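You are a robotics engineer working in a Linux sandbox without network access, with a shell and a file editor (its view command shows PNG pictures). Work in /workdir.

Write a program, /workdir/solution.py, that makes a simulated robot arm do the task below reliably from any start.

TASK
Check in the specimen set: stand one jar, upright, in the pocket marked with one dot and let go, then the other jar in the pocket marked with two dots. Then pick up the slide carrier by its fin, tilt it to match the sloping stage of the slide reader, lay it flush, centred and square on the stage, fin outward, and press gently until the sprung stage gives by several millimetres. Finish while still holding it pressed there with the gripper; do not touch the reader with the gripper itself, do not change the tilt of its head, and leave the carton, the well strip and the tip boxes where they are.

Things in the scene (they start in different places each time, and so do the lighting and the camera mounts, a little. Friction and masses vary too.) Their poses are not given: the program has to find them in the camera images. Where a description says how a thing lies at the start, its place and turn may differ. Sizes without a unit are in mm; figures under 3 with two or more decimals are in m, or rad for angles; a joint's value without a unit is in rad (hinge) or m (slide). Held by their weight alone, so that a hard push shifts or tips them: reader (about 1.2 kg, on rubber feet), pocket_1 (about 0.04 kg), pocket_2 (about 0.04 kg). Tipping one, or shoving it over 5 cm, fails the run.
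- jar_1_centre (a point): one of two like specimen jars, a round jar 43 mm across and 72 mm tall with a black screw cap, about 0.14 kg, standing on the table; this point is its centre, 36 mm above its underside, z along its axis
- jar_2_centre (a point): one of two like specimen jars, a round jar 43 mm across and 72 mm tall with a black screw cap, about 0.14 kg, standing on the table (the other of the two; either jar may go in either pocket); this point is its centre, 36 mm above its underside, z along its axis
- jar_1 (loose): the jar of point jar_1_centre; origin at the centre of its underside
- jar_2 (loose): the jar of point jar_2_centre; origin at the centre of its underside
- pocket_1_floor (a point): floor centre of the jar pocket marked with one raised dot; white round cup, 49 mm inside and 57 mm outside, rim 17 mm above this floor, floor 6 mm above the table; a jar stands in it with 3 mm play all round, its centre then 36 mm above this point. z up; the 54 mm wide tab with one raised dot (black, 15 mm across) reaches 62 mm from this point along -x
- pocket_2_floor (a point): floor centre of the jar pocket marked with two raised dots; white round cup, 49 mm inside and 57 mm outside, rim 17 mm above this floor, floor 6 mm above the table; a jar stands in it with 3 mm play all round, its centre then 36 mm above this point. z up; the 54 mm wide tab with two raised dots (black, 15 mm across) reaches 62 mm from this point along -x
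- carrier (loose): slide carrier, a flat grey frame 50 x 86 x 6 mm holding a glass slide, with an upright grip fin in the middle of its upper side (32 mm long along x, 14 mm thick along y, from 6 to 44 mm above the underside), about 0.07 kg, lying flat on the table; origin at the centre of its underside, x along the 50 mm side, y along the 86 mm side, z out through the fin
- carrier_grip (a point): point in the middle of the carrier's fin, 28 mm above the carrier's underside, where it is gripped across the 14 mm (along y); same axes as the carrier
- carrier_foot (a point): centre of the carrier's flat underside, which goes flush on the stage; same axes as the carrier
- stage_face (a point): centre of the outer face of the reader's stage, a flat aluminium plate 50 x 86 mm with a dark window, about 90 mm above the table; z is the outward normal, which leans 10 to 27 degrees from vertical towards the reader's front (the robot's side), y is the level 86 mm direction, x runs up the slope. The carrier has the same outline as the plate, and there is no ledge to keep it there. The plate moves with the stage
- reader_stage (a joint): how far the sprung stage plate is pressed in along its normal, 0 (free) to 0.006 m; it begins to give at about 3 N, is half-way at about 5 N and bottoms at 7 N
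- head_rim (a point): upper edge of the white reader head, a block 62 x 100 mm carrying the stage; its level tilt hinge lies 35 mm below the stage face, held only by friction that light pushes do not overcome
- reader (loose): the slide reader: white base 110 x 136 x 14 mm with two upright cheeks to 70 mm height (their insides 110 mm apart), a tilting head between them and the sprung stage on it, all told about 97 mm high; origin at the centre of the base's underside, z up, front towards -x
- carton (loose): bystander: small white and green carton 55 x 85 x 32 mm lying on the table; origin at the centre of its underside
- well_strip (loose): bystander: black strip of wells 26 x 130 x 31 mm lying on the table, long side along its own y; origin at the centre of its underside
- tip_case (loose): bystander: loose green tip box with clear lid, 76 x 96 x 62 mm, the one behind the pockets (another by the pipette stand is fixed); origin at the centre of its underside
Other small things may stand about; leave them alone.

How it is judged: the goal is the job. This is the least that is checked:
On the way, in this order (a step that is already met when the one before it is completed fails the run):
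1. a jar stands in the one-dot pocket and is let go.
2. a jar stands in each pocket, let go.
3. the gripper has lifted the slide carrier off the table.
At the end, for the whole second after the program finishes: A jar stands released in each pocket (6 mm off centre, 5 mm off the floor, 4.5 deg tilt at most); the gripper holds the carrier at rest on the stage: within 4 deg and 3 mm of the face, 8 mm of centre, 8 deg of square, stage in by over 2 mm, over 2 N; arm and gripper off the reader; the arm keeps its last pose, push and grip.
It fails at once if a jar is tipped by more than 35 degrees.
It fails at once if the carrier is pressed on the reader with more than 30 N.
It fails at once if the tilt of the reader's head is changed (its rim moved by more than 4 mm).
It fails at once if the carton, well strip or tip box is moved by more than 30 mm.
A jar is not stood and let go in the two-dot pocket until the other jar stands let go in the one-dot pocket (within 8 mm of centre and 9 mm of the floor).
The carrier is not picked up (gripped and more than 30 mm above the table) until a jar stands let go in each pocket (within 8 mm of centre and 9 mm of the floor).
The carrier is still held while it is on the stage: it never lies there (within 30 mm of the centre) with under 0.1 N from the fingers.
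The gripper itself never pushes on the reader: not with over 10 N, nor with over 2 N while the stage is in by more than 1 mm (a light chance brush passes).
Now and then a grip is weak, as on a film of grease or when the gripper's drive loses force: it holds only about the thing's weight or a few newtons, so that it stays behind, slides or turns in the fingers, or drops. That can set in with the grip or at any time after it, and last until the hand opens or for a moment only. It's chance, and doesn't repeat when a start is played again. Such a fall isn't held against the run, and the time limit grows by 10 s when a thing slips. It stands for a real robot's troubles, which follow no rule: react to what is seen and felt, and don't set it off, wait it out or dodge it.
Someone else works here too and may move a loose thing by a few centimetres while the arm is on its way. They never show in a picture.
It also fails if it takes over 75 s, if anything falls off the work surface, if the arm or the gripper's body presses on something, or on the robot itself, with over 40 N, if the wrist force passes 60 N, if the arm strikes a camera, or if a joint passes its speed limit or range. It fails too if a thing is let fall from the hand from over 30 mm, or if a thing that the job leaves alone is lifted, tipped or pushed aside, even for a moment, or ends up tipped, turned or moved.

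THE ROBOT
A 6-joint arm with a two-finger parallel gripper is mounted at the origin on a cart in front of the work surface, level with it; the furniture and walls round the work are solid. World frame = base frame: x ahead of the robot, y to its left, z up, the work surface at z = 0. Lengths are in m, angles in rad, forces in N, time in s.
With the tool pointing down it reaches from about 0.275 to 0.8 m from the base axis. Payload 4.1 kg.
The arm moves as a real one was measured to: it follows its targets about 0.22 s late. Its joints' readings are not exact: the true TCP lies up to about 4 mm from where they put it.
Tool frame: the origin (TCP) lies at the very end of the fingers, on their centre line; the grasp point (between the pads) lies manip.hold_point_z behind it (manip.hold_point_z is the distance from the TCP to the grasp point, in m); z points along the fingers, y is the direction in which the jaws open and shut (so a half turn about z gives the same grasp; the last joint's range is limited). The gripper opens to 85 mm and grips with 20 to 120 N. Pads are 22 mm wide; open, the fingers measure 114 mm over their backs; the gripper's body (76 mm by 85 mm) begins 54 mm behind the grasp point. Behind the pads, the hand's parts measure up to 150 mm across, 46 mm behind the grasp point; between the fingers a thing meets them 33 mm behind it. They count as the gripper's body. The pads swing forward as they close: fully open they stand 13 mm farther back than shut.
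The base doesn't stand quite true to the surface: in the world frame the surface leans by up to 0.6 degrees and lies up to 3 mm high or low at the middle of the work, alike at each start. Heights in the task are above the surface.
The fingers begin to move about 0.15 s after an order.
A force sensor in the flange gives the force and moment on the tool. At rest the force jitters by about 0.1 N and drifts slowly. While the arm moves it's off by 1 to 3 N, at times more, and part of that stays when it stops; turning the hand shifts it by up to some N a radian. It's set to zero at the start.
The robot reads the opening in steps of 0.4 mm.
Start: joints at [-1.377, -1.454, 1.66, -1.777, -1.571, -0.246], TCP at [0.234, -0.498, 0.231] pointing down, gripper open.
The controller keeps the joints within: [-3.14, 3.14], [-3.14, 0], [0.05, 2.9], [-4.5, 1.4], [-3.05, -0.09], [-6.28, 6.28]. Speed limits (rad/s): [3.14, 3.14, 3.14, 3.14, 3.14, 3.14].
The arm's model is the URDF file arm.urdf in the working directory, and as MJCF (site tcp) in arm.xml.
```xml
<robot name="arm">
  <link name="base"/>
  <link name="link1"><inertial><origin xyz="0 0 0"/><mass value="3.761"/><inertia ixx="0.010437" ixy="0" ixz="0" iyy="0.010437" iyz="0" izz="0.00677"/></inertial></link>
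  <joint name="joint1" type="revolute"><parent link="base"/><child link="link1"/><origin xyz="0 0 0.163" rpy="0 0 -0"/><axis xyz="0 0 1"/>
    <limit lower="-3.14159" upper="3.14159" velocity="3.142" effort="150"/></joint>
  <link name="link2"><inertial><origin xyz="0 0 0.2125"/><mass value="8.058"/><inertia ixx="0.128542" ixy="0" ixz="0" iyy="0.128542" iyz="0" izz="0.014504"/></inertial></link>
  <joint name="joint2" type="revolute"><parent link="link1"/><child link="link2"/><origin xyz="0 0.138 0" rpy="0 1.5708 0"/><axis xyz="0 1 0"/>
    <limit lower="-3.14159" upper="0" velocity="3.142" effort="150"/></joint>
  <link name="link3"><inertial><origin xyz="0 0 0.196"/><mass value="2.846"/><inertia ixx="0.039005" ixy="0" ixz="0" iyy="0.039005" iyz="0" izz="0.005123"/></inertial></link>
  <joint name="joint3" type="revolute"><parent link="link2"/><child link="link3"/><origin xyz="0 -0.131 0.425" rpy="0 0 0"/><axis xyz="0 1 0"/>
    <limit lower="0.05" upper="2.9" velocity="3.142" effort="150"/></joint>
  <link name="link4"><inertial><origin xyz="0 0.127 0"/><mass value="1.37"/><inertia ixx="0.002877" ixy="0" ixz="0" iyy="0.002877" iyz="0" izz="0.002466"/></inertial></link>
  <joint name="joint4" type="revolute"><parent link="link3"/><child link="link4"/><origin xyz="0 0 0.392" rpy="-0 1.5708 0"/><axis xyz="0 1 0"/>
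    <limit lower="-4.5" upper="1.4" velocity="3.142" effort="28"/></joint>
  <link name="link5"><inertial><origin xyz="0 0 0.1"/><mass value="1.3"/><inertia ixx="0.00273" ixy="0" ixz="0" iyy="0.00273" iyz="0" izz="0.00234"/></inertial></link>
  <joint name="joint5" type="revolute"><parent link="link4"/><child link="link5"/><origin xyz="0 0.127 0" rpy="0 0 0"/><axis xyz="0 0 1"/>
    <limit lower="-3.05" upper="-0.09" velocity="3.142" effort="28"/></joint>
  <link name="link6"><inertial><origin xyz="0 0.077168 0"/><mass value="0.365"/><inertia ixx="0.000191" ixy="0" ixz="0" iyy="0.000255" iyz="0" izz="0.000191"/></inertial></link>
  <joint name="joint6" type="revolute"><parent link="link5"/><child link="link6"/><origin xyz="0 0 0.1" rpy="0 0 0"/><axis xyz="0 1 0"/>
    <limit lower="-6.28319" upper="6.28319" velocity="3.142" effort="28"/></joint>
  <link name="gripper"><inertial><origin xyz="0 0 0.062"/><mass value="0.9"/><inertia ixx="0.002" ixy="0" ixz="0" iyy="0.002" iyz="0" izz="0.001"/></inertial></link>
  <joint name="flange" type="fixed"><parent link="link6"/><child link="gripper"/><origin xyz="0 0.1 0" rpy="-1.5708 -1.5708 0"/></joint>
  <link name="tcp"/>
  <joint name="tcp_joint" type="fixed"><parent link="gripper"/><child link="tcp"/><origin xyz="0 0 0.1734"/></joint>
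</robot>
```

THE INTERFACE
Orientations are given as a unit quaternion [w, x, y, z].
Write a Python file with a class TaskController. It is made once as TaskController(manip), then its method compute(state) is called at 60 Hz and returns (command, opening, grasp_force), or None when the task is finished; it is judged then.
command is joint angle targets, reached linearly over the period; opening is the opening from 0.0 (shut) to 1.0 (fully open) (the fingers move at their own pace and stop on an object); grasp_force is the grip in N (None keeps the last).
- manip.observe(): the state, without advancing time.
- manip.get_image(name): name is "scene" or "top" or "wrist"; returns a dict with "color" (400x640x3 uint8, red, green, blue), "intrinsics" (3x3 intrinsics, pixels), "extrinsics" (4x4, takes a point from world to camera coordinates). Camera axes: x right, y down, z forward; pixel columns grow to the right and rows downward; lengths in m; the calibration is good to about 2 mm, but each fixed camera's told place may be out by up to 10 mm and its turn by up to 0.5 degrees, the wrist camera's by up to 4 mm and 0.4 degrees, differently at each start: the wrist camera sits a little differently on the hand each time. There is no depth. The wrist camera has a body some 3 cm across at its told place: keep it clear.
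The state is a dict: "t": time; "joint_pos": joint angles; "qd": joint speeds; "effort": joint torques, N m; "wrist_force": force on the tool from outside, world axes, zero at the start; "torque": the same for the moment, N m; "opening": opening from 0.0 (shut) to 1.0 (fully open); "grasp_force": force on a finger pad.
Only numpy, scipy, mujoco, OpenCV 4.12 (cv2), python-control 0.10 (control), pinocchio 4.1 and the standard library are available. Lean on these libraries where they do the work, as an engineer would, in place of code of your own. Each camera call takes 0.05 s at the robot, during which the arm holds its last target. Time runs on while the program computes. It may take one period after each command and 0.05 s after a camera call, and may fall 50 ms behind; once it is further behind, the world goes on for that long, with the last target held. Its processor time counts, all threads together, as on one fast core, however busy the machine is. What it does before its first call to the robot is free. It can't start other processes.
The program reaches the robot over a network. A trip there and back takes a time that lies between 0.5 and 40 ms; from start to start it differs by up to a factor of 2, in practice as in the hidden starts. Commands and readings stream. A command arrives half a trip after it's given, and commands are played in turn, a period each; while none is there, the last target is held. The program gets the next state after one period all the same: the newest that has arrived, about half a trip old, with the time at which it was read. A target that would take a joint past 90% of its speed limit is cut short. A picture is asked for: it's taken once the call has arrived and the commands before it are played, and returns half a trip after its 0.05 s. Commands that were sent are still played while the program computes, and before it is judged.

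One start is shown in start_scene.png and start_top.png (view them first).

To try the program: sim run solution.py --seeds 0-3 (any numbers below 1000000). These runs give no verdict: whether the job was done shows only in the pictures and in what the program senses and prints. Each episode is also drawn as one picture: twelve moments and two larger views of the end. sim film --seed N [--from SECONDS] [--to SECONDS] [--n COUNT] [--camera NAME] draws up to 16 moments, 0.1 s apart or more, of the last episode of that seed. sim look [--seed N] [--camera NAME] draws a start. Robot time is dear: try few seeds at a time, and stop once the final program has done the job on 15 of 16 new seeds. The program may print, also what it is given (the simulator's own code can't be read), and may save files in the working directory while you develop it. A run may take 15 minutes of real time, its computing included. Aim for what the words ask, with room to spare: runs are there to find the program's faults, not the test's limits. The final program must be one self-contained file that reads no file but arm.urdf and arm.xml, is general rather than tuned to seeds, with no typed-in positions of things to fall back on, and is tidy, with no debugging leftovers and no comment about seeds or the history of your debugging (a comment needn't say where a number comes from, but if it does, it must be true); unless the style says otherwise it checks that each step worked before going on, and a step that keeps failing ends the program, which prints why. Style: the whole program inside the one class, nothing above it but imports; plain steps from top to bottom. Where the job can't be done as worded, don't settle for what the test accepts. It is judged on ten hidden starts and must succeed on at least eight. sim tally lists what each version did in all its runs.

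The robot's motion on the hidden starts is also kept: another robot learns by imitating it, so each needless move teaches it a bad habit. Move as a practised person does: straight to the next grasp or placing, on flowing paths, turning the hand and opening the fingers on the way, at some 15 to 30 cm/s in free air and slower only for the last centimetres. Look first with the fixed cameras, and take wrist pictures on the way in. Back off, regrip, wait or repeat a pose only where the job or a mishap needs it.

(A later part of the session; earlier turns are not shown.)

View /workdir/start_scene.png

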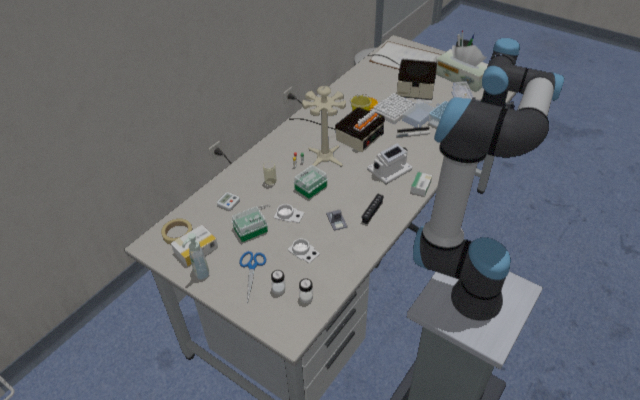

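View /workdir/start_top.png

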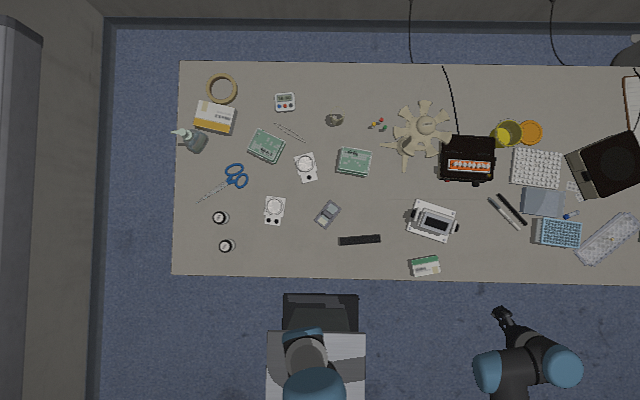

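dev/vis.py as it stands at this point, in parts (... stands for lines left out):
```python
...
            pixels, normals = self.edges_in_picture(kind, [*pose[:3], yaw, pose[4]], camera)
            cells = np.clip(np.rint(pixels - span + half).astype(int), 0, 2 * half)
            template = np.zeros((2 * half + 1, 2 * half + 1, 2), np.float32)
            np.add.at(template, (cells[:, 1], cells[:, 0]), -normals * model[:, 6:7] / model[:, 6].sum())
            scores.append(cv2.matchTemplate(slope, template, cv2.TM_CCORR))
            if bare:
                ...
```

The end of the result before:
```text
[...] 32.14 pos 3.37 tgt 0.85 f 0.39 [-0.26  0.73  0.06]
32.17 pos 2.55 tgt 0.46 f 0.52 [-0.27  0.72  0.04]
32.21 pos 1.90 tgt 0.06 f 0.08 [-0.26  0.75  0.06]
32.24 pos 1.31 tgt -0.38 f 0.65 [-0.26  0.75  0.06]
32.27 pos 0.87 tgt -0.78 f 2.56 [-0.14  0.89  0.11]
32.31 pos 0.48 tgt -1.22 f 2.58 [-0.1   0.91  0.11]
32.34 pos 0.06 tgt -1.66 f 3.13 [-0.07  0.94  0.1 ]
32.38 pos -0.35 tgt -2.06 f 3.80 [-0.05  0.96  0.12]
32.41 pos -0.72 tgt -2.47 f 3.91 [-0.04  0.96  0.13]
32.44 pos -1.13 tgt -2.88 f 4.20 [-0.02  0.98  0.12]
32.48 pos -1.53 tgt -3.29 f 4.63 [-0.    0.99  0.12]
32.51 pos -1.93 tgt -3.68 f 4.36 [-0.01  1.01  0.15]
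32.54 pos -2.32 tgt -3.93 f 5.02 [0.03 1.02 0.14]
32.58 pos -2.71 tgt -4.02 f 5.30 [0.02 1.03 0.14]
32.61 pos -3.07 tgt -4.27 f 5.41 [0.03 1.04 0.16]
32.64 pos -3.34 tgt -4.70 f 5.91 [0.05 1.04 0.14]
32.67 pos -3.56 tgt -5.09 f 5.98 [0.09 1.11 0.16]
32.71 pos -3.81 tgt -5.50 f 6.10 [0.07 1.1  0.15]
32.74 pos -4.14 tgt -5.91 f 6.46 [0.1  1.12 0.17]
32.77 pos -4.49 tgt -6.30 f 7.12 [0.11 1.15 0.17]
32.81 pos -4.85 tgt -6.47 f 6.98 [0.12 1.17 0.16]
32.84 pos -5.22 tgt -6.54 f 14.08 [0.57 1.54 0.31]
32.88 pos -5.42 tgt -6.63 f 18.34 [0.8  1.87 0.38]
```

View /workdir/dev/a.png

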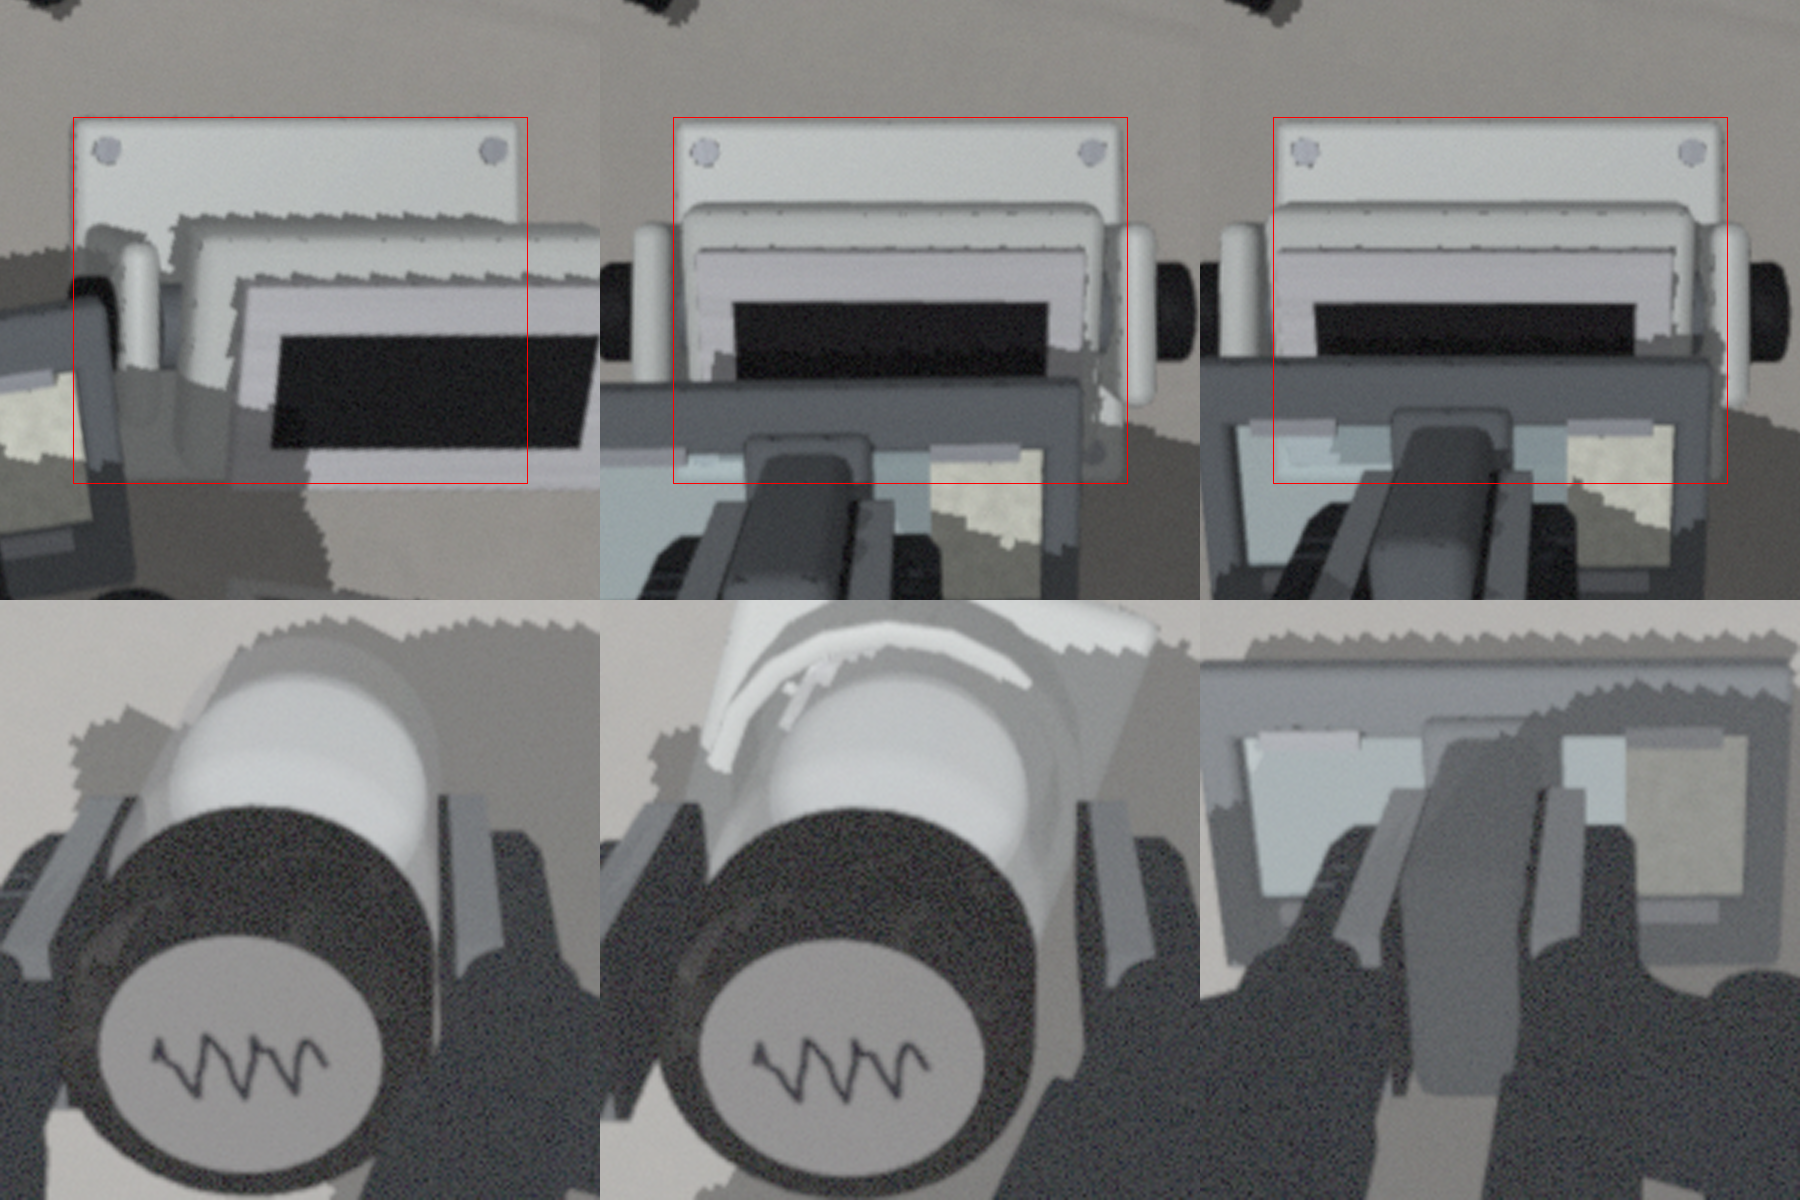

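```bash
cd /workdir; cat > dev/ed.py <<'E'
import re
s=open('/workdir/solution.py').read()
def rep(a,b):
    global s
    assert s.count(a)==1,(s.count(a),a); s=s.replace(a,b)
def fn(name,new):
    global s
    i=s.index('    def %s('%name); j=re.compile(r'\n\n    (def |@|# ---)|\Z').search(s,i).start(); s=s[:i]+new.strip('\n')+s[j:]
def save(): open('/workdir/solution.py','w').write(s.rstrip('\n')+'\n')
E
cd dev; python - <<'E'
from ed import *
fn('press_on_stage','''
    def press_on_stage(self):
        """Lay the held carrier on the stage and press it in. False if it is lost on the way."""
        short = 0.009

        def face(above):
            return self.shifted(self.poses["stage"], self.HINGE_TO_FACE + above)

        for _ in range(self.TRIES):
            if not (yield from self.approach("stage", lambda: self.hand_for(face(short)), gate=0.03, speed=0.08)):
                yield from self.find_dropped("carrier")
                return False
            if (yield from self.press(short + 0.012)):
                view = self.wrist_view()
                if self.check_held(view) and self.locate(view, "stage") is not False:
                    error = self.relative(self.hand_for(face(-self.PRESS_DEPTH)), self.hand_pose())
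                    if np.linalg.norm(error[:2]) < 0.005 and abs(error[3]) < 0.08 and abs(error[4]) < 0.05:
                        return True
            print("The carrier is not pressed squarely on the stage; laying it again.")
            yield from self.back_off(0.04)
        raise RuntimeError("the carrier does not seat on the stage")

    def press(self, distance):
        """Creep on until the stage is felt, then push it in. True if it ends riding on its spring."""
        inward = -np.r_[self.frame(self.poses["stage"])[:3, 2], 0, 0]
        creep = self.stroke(distance * inward, 0.012, ramp=0.2)
        self.add(creep, len(self.plan) - 14)
        if not ((yield from self.run_until_touch(3.5, leave=len(creep) - 20)) or (yield from self.run_until_touch(1.8))):
            return False
        unloaded = np.median(self.forces[-16:-4], axis=0)
        advance = self.PRESS_DEPTH - (self.target - self.hand_pose()) @ inward
        for _ in range(10):
            self.add(self.stroke(advance * inward, 0.012, ramp=0.05))
            yield from self.wait(len(self.plan) * self.PERIOD + 0.4)
            push = (unloaded - np.mean(self.forces[-6:], axis=0)) @ inward[:3]
            if 4.6 < push < 7.5:
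                return True
            advance = 0.0015 if push < 6.0 else -0.0015
        return False
''')
rep("PRESS_DEPTH = 0.0042","PRESS_DEPTH = 0.004")
fn('approach','''
    def approach(self, name, goal, gate, speed):
        """Head for goal(), correcting it from wrist pictures of the named thing on the way.

        Returns on the final descent, gate short of the goal, with the rest still planned.
        False if the held thing was lost."""
        headroom = 0.025 if self.held else 0.04
        for _ in range(2 * self.TRIES):
            aim = goal()
            self.plan_path(aim, gate + headroom, speed)
            way_left = np.cumsum(self.plan[::-1, :3], axis=0)
            last = np.sum(np.linalg.norm(way_left, axis=1) < gate)
            early = [np.sum(np.linalg.norm(way_left[:, :2], axis=1) < distance)
                     for distance in ((0.10, 0.03) if self.held else (0.05,))]
            for steps_left in [steps for steps in early if last + 6 < steps < len(self.plan)] + [last]:
                yield from self.wait_until(lambda: len(self.plan) <= steps_left or self.held and not self.holding(), 10)
                view = self.wrist_view()
                if self.held and not self.check_held(view):
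                    return False
                seen = self.locate(view, name)
                change = goal() - aim
                if steps_left == last and not (seen and np.linalg.norm(change[:3]) < (0.005 if self.held else 0.009)):
                    break
                self.add(self.stroke(change, 0.15, ramp=0.12 if steps_left == last else 0.18))
                aim = aim + change
            else:
                return True
            self.halt()
            headroom = 0.012
            if not seen:
                yield from self.look_again(name)
        raise RuntimeError(f"could not get a steady sight of {name}")
''')
rep('''def plan_path(self, name, goal, descent, speed):
        """Plan a rise, a crossing and a descent along the goal's z that flow into one another.

        Returns how many steps are left when the crossing ends."""''','''def plan_path(self, goal, descent, speed):
        """Plan a rise, a crossing and a descent along the goal's z that flow into one another."""''')
rep('''        self.add(self.stroke(goal - hover, speed), crossed - 14 + int((cruise - hover[2]) / 0.2 / self.PERIOD))
        self.add(self.stroke([0, 0, hover[2] - cruise, 0, 0], 0.2, ramp=0.2), crossed - 14)
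        return len(self.plan) - crossed
''','''        sink = self.stroke([0, 0, hover[2] - cruise, 0, 0], 0.2, ramp=0.25)
        self.add(sink, crossed - 19)
        self.add(self.stroke(goal - hover, speed), crossed - 19 + min(len(sink) - 18, int((cruise - hover[2]) / 0.002)))
''')
fn('run_until_touch','''
    def run_until_touch(self, limit, leave=0):
        """Follow the plan but for its last steps; halt and say so if the force up the fingers jumps by limit."""
        for _ in range(len(self.plan) - leave):
            yield
            jump = np.mean(self.forces[-2:], axis=0) - np.median(self.forces[-16:-4], axis=0)
            if jump @ self.frame(self.target)[:3, 2] > limit:
                self.halt()
                return True
        return False

    def lower_until_touch(self, limit):
        """As run_until_touch, for hard surfaces: the target comes back to the hand, to take the load off."""
        touched = yield from self.run_until_touch(limit)
        if touched:
            self.target[2] = self.hand_pose()[2] + 0.0003
        return touched
''')
for a in('7.0','4.0','3.0'): rep('run_until_touch(%s)'%a,'lower_until_touch(%s)'%a)
rep("0.015, ramp=0.2), len(self.plan) - 16)","0.011, ramp=0.2), len(self.plan) - 14)")
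rep("self.roomy_yaw(pocket), 0.005","self.roomy_yaw(pocket), 0.0045")
fn('locate','''
    def locate(self, view, name, reach=0.06, turn=0.42):
        """Update a thing's pose from a wrist view. True if seen, False if missing, None if its place is hidden."""
        kind, pose = self.kind(name), self.poses[name]
        cov = self.covs[name] + np.diag([0.0015, 0.0015, 0.001, 0.005, 0.003 * (kind == "stage")]) ** 2
        yaws = pose[3] + (np.zeros(1) if kind == "jar" else np.arange(-turn, turn + 0.01, 0.105))
        twins = [other[:2] for key, other in self.poses.items() if key != name and key[:3] == name[:3]]

        # It is taken to be where it was, unless a place nearby explains the picture clearly better.
        best, best_cov, agreement, visible = self.fit(view, kind, pose, pose, cov)
        seen = None if visible < 0.15 else bool(agreement > 0.5)
        to_beat = 1.3 * agreement ** 2 * np.sqrt(visible)
        for _, match in self.search(view, kind, pose, (reach, reach), yaws, 0.0018, count=2):
            if any(np.linalg.norm(match[:2] - twin) < 0.035 for twin in twins):
                continue
            moved, moved_cov, agreement, visible = self.fit(view, kind, match, match, cov + np.diag([0.01, 0.01, 0, 0.1, 0]) ** 2)
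            near, quality = np.linalg.norm(moved[:2] - pose[:2]) < 0.022, agreement ** 2 * np.sqrt(visible)
            if quality > to_beat and agreement > (0.65 if kind == "jar" else 0.5) and visible > (0.25 if near else 0.4):
                best, best_cov, to_beat, seen = moved, moved_cov, quality, True
        if seen:
            self.poses[name], self.covs[name] = best, best_cov
            if kind == "jar":
                self.poses[name][3] = pose[3]
        return seen
''')
rep("(-0.018, 0.016), (side * (inner + 0.003), side * 0.075), (tip + 0.036, 0.08))","(-0.018, 0.018), (side * (inner + 0.003), side * 0.075), (tip + 0.036, 0.08))")
fn('make_models','''
    def make_models():
        """Edges of each kind of thing. Sizes are written in mm.

        A row holds point, tangent, weight, least contrast, and 1 if the edge stays level when the thing tilts.
        Seen from the camera, the brighter side of an edge is to the left of its tangent."""
        faint, stark = 0.015, 0.15

        def line(a, b, weight=1, contrast=faint, level=0):
            a, b = np.array(a, float), np.array(b, float)
            length = np.linalg.norm(b - a)
            tangent = (b - a) / length
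            return [[*(a + s * tangent) / 1000, *tangent, weight, contrast, level]
                    for s in np.linspace(1.5, length - 1.5, max(3, int(length / 2.5)))]

        def polygon(corners, z, bright, contrast=faint):
            corners = [(*corner, z) for corner in corners[::1 if bright else -1]]
            return [row for a, b in zip(corners, corners[1:] + corners[:1]) for row in line(a, b, 1, contrast)]

        def rectangle(half_x, y_from, y_to, z, bright, contrast=faint):
            return polygon([(half_x, y_to), (-half_x, y_to), (-half_x, y_from), (half_x, y_from)], z, bright, contrast)

        def circle(x, y, z, radius, bright, weight, contrast=stark):
            sense, angles = 1 if bright else -1, np.linspace(0, 2 * np.pi, int(radius * 3), endpoint=False)
            return [[(x + radius * c) / 1000, (y + radius * s) / 1000, z / 1000, -s * sense, c * sense, 0, weight, contrast, 0]
                    for c, s in zip(np.cos(angles), np.sin(angles))]

        plate = polygon([(32.5, 32.5), (-32.5, 32.5), (-32.5, 26.5), (-61.5, 26.5), (-61.5, -26.5),
                         (-32.5, -26.5), (-32.5, -32.5), (32.5, -32.5)], 5, True)
        window = rectangle(14, -35, 35, 35, False, stark)
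        base = (line((53.5, -66.3, -41), (53.5, 66.3, -41), 0.3, level=1)
                + line((53.5, 66.3, -41), (28, 66.3, -41), 0.8, level=1)
                + line((28, -66.3, -41), (53.5, -66.3, -41), 0.8, level=1))
        pads = []
        for a, b in [((9.1, 42, 16.3), (9.1, 47, 16.3)), ((-11.7, 42.4, 16.3), (9.1, 42.4, 16.3)),
                     ((-11.7, 42.8, 40), (-11.7, 42.4, 16.3)), ((9.1, 44.7, 16.3), (9.1, 44.7, 45))]:
            pads += line(b, a) + line(np.multiply(a, (1, -1, 1)), np.multiply(b, (1, -1, 1)))
        models = {
            "jar": circle(0, 0, 72, 15, True, 1) + circle(0, 0, 72, 19.5, False, 0.2, faint),   # label and cap
            "pocket_1": plate + circle(-48, 0, 6, 7.5, False, 3),
            "pocket_2": plate + circle(-48, 13, 6, 7.5, False, 2) + circle(-48, -13, 6, 7.5, False, 2),
            "carrier": (rectangle(25, -43, 43, 6, False)                                        # frame and glass
                        + rectangle(13.5, 10, 37, 6, True) + rectangle(13.5, -37, -10, 6, True)),
            "window": window,
            "stage": window + base,
            "pads": pads,
        }
        return {kind: np.array(rows) for kind, rows in models.items()}
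''')
rep('self.search(top, "stage"','self.search(top, "window"')
fn('edges_in_picture','''
    def edge_points(self, kind, pose, along=0.0):
        """A model's edge points at a pose, optionally moved along their tangents."""
        model = self.models[kind]
        points = model[:, :3] + along * model[:, 3:6]
        tilted, level = self.frame(pose)[:3, :3], self.frame([*pose[:4], 0])[:3, :3]
        return np.where(model[:, 8:] > 0, points @ level.T, points @ tilted.T) + pose[:3]

    def edges_in_picture(self, kind, pose, camera):
        """Pixels of a model's edge points, and unit normals towards the brighter side."""
        pixels = self.project(camera, self.edge_points(kind, pose))
        tangents = self.project(camera, self.edge_points(kind, pose, 1e-4)) - pixels
        tangents /= np.linalg.norm(tangents, axis=1, keepdims=True) + 1e-12
        return pixels, tangents[:, ::-1] * (1, -1)
''')
rep("model[:, 6:] / model","model[:, 6:7] / model")
rep("points, weights, grey = self.models[kind][:, :3], self.models[kind][:, 6], self.grey(view, kind)","weights, least_contrast, grey = self.models[kind][:, 6], self.models[kind][:, 7], self.grey(view, kind)")
rep("(contrast > 0.015)","(contrast > least_contrast)")
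rep('self.project(view["camera"] @ self.frame(trial), points)','self.project(view["camera"], self.edge_points(kind, trial))')
save()
E
cat >> wrap.txt <<'E'
    def press(s, d):
        r = yield from super().press(d); n = s.frame(s.target)[:3, 2]; f = np.array(s.forces[-90:]) @ n
        print('%5.2f press %s dF %.1f' % (s.state['t'], r, f[-6:].mean() - np.percentile(f, 25)), s.u(s.relative(s.hand_for(s.shifted(s.poses['stage'], .035)), s.hand_pose()))); return r
E
bash go.sh 1-2; python show.py 1
```

View /workdir/dev/a.png

View /workdir/dev/b.png

```text
seed 1: ran (24.54 s, 0.53 s of it while the program computed)
  peaks (forces smoothed over 0.04 s; joint_speed as a share of its limit): {'wrist_N': 16.47, 'joint_speed': 0.31}
  printed:
     3.86 #4 jar_1    True [363.5 362.1   1.8   5.4  -0. ] d 6.9 0.88/1.00 0.88/1.00 0.11/1.00 7ms
     4.42 #5 jar_1    True [363.7 359.1   3.3   5.4  -0. ] d 3.0 0.91/1.00 0.91/1.00 0.11/1.00 13ms
     5.78 #6   held True [ -0.2   0.  -27.5   0.   -0. ] [ -0.5   1.1 -25.2   0.   -0.1] 0.88/0.77 gap 40.8 F 31
     7.43 #7   held True [ -0.5   1.1 -25.2   0.   -0.1] [ -0.4   1.1 -25.1   0.   -0.1] 0.90/0.76 gap 40.8 F 31
     7.43 #7 pocket_1 True [502.2 -48.    3.4   9.2  -0. ] d 12.7 0.20/1.00 0.81/1.00 0.42/1.00 27ms
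     7.81 #8   held True [ -0.4   1.1 -25.1   0.   -0.1] [ -0.5   1.1 -25.1   0.   -0.1] 0.89/0.76 gap 40.8 F 31
     7.81 #8 pocket_1 True [501.5 -47.    3.9   8.9  -0. ] d 1.2 0.89/0.91 0.91/0.91 0.49/0.91 26ms
     8.38 #9   held True [ -0.5   1.1 -25.1   0.   -0.1] [ -0.5   1.1 -25.1   0.   -0.2] 0.89/0.76 gap 40.8 F 31
     8.38 #9 pocket_1 True [501.2 -46.7   3.6   8.9  -0. ] d 0.4 0.75/0.33 0.78/0.33 0.13/0.66 27ms
     9.35 touch [501.7 -47.7  34.4   5.4   0.2] foot z 9.3
     9.60 #10 jar_1    True [501.4 -47.3   9.4   8.9  -0. ] d 0.7 0.88/0.94 0.88/0.94 0.07/0.95 7ms
    11.12 #11 jar_2    True [496.3 268.5   1.5   5.4  -0. ] d 7.6 0.14/1.00 0.93/1.00 0.10/1.00 11ms
    11.70 #12 jar_2    True [496.8 266.2   2.5   5.4  -0. ] d 2.3 0.91/1.00 0.92/1.00 0.16/1.00 11ms
    13.07 #13   held True [ -0.2   0.  -27.5   0.   -0. ] [  0.3   0.4 -25.1   0.   -0.1] 0.90/0.78 gap 41.2 F 31
    13.39 #14   held True [  0.3   0.4 -25.1   0.   -0.1] [  0.7   0.4 -24.6  -0.   -0.2] 0.87/0.78 gap 41.2 F 31
    13.39 #14 pocket_2 True [580.9 172.9   3.9  -5.1  -0. ] d 14.0 0.06/1.00 0.87/1.00 0.36/1.00 27ms
    13.80 #15   held True [  0.7   0.4 -24.6  -0.   -0.2] [  0.8   0.3 -24.5  -0.   -0.2] 0.86/0.78 gap 41.2 F 31
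    13.80 #15 pocket_2 True [579.9 173.5   4.1  -5.2  -0. ] d 1.2 0.90/0.84 0.92/0.84 0.36/1.00 29ms
    14.38 #16   held True [  0.8   0.3 -24.5  -0.   -0.2] [  0.7   0.3 -24.5  -0.   -0.2] 0.85/0.78 gap 41.2 F 31
    14.38 #16 pocket_2 True [579.4 173.8   3.7  -5.2  -0. ] d 0.6 0.92/0.31 0.92/0.31 0.11/0.80 31ms
    15.19 touch [578.5 173.3  35.5   5.4   0.2] foot z 11.0
    15.44 #17 jar_2    True [579.4 174.   10.4  -5.2  -0. ] d 0.2 0.88/0.96 0.88/0.96 0.08/0.92 11ms
    16.48 #18 carrier  True [434.3 111.5   5.3 -26.5  -0. ] d 12.7 0.16/0.46 0.79/0.49 0.27/0.66 26ms
    17.05 #19 carrier  True [434.  112.2   5.9 -26.4  -0. ] d 0.7 0.73/0.94 0.73/0.94 0.35/0.94 27ms
    18.32 #20   held True [-0.1  0.  -9.4  0.  -0. ] [ 0.7  0.1 -9.6  0.1 -0. ] 0.75/0.56 gap 13.6 F 39
    20.02 #21   held True [ 0.7  0.1 -9.6  0.1 -0. ] [ 0.6  0.1 -9.6  0.1 -0. ] 0.75/0.56 gap 13.6 F 39
    20.02 #21 stage    True [ 461.7 -322.1   59.9   -2.1   17.3] d 14.3 0.09/1.00 0.86/1.00 0.50/1.00 31ms
    20.42 #22   held True [ 0.6  0.1 -9.6  0.1 -0. ] [ 0.6  0.1 -9.6  0.1  0. ] 0.62/0.56 gap 13.6 F 39
    20.42 #22 stage    True [ 461.2 -321.5   60.1   -2.    17.2] d 0.8 0.97/0.80 0.97/0.80 0.43/0.93 28ms
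    20.96 #23   held True [ 0.6  0.1 -9.6  0.1  0. ] [ 0.8  0.1 -9.7  0.1  0.6] 0.54/0.56 0.54/0.56 0.54/0.56 0.37/0.57 0.33/0.70 0.32/0.73 0.38/0.76 0.48/0.73 0.24/0.78 gap 13.6 F 39
    20.96 #23 stage    True [ 460.9 -321.4   59.8   -2.1   17.1] d 0.3 0.97/0.58 0.97/0.58 0.45/0.67 29ms
    22.29 touch [ 447.  -321.   102.5   -2.2   16.6] foot z 92.7
    22.94 press True dF 5.2 [ 0.2 -0.1 -3.6  0.   0. ]
    22.94 #24   held True [ 0.8  0.1 -9.7  0.1  0.6] [  0.5   0.  -10.3   0.1   0.6] 0.72/0.56 gap 13.6 F 40
    22.94 #24 stage    True [ 461.7 -321.6   59.3   -2.1   17.2] d 0.8 0.82/0.29 0.08/0.67 0.31/0.56 27ms
    Done: the jars are in their pockets and the carrier is pressed on the stage.
    END 22.94 [ 448.3 -321.2   98.9   -2.2   16.6]
    22.94 #27   held True [  0.5   0.  -10.3   0.1   0.6] [  0.2  -0.1 -11.2   0.1   0.6] 0.73/0.56 gap 13.6 F 40
seed 2: ran (21.37 s, 0.57 s of it while the program computed)
  peaks (forces smoothed over 0.04 s; joint_speed as a share of its limit): {'wrist_N': 47.82, 'joint_speed': 0.26}; upsets: ['jar_1 was moved 19 mm at 3.3 s']
  printed:
     3.62 #4 jar_1    True [446.8 263.6   0.9  -8.3   0. ] d 11.1 0.02/1.00 0.77/1.00 0.10/1.00 13ms
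     4.17 #5 jar_1    True [445.6 260.5   1.2  -8.3   0. ] d 3.3 0.89/1.00 0.88/1.00 0.24/1.00 13ms
     5.53 #6   held True [ -0.2   0.  -27.5   0.   -0. ] [ -0.7   0.4 -39.4   0.   -0.3] 0.14/0.84 0.09/0.83 0.08/0.80 0.85/0.85 0.85/0.85 0.09/0.89 0.10/0.87 0.15/0.91 0.13/0.96 gap 40.8 F 2
    The grip on jar_1 did not hold; gripping again.
     8.01 #7 jar_1    True [444.7 261.7   0.8  -8.3   0. ] d 1.6 0.91/1.00 0.91/1.00 0.27/1.00 8ms
     9.57 #8   held True [ -0.2   0.  -27.5   0.   -0. ] [ -1.2   0.9 -26.1   0.   -0. ] 0.89/0.77 gap 40.1 F 30
    10.84 #9   held True [ -1.2   0.9 -26.1   0.   -0. ] [ -1.1   0.9 -26.    0.   -0. ] 0.92/0.77 gap 40.1 F 30
    10.84 #9 pocket_1 True [550.2 -50.8   3.5   9.4  -0. ] d 11.2 0.23/1.00 0.83/1.00 0.39/1.00 27ms
    11.22 #10   held True [ -1.1   0.9 -26.    0.   -0. ] [ -1.1   0.9 -26.    0.   -0. ] 0.91/0.77 gap 40.1 F 30
    11.22 #10 pocket_1 True [549.8 -50.2   3.2   9.4  -0. ] d 0.7 0.84/0.92 0.88/0.92 0.41/0.96 27ms
    11.78 #11   held True [ -1.1   0.9 -26.    0.   -0. ] [ -1.1   0.9 -26.1   0.   -0. ] 0.90/0.77 gap 40.1 F 30
    11.78 #11 pocket_1 True [549.7 -49.5   3.1   9.4  -0. ] d 0.7 0.85/0.35 0.88/0.35 0.12/0.93 27ms
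    12.17 touch [550.7 -50.7  47.7  -8.3  -0. ] foot z 21.6
    jar_1 met the rim of pocket_1; aiming again.
    13.82 #12   held True [ -1.1   0.9 -26.1   0.   -0. ] [ -1.    0.5 -23.9  -0.    0.4] 0.53/0.71 0.51/0.72 0.09/0.77 0.11/0.75 0.13/0.84 0.11/0.87 0.06/0.81 0.07/0.83 0.06/0.85 gap 40.1 F 32
    13.82 #12 pocket_1 True [552.4 -50.    2.7   9.4  -0. ] d 2.7 0.93/0.36 0.87/0.36 0.13/0.74 27ms
    14.21 touch [553.1 -50.8  46.6  -8.4  -0.4] foot z 22.7
    jar_1 met the rim of pocket_1; aiming again.
    15.88 #13   held True [ -1.    0.5 -23.9  -0.    0.4] [ -1.    0.5 -23.9  -0.    0.4] 0.40/0.63 0.38/0.62 0.09/0.78 0.10/0.81 0.14/0.82 0.06/0.84 0.05/0.80 0.06/0.82 0.07/0.81 gap 40.1 F 33
    15.88 #13 pocket_1 True [560.1 -53.5   2.8   9.   -0. ] d 8.4 0.17/0.33 0.89/0.37 0.10/0.74 27ms
    16.84 #14   held True [ -1.    0.5 -23.9  -0.    0.4] [ -1.    0.5 -23.9  -0.    0.4] 0.33/0.65 0.33/0.60 0.11/0.73 0.11/0.81 0.16/0.82 0.10/0.80 0.05/0.78 0.06/0.80 0.09/0.81 gap 40.1 F 33
    16.84 #14 pocket_1 True [560.1 -53.6   3.    9.1  -0. ] d 0.1 0.95/0.33 0.94/0.33 0.12/1.00 31ms
    17.21 touch [561.2 -54.3  46.4  -8.3  -0.4] foot z 22.5
    jar_1 met the rim of pocket_1; aiming again.
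    18.88 #15   held True [ -1.    0.5 -23.9  -0.    0.4] [ -1.    0.5 -23.9  -0.    0.4] 0.38/0.65 0.35/0.60 0.13/0.77 0.14/0.82 0.13/0.84 0.08/0.82 0.03/0.82 0.09/0.82 0.08/0.84 gap 40.1 F 33
    18.88 #15 pocket_1 True [561.9 -54.3   2.8   9.1  -0. ] d 1.9 0.87/0.36 0.87/0.36 0.11/1.00 23ms
    19.27 touch [562.8 -54.8  45.2  -8.3  -0.4] foot z 21.3
    jar_1 met the rim of pocket_1; aiming again.
    Stopped: jar_1 does not go into pocket_1
    END 19.87 [563.4 -55.   72.9  -8.3  -0.4]
    19.87 #18   held True [ -1.    0.5 -23.9  -0.    0.4] [ -1.    0.5 -23.9  -0.    0.4] 0.33/0.61 0.29/0.60 0.20/0.76 0.12/0.83 0.11/0.87 0.04/0.80 0.04/0.79 0.05/0.81 0.08/0.83 gap 40.1 F 34
seed 1 drawn, picture: /workdir/pics/film_18_1.png
seed 2 drawn, picture: /workdir/pics/film_18_2.png
2 run
```

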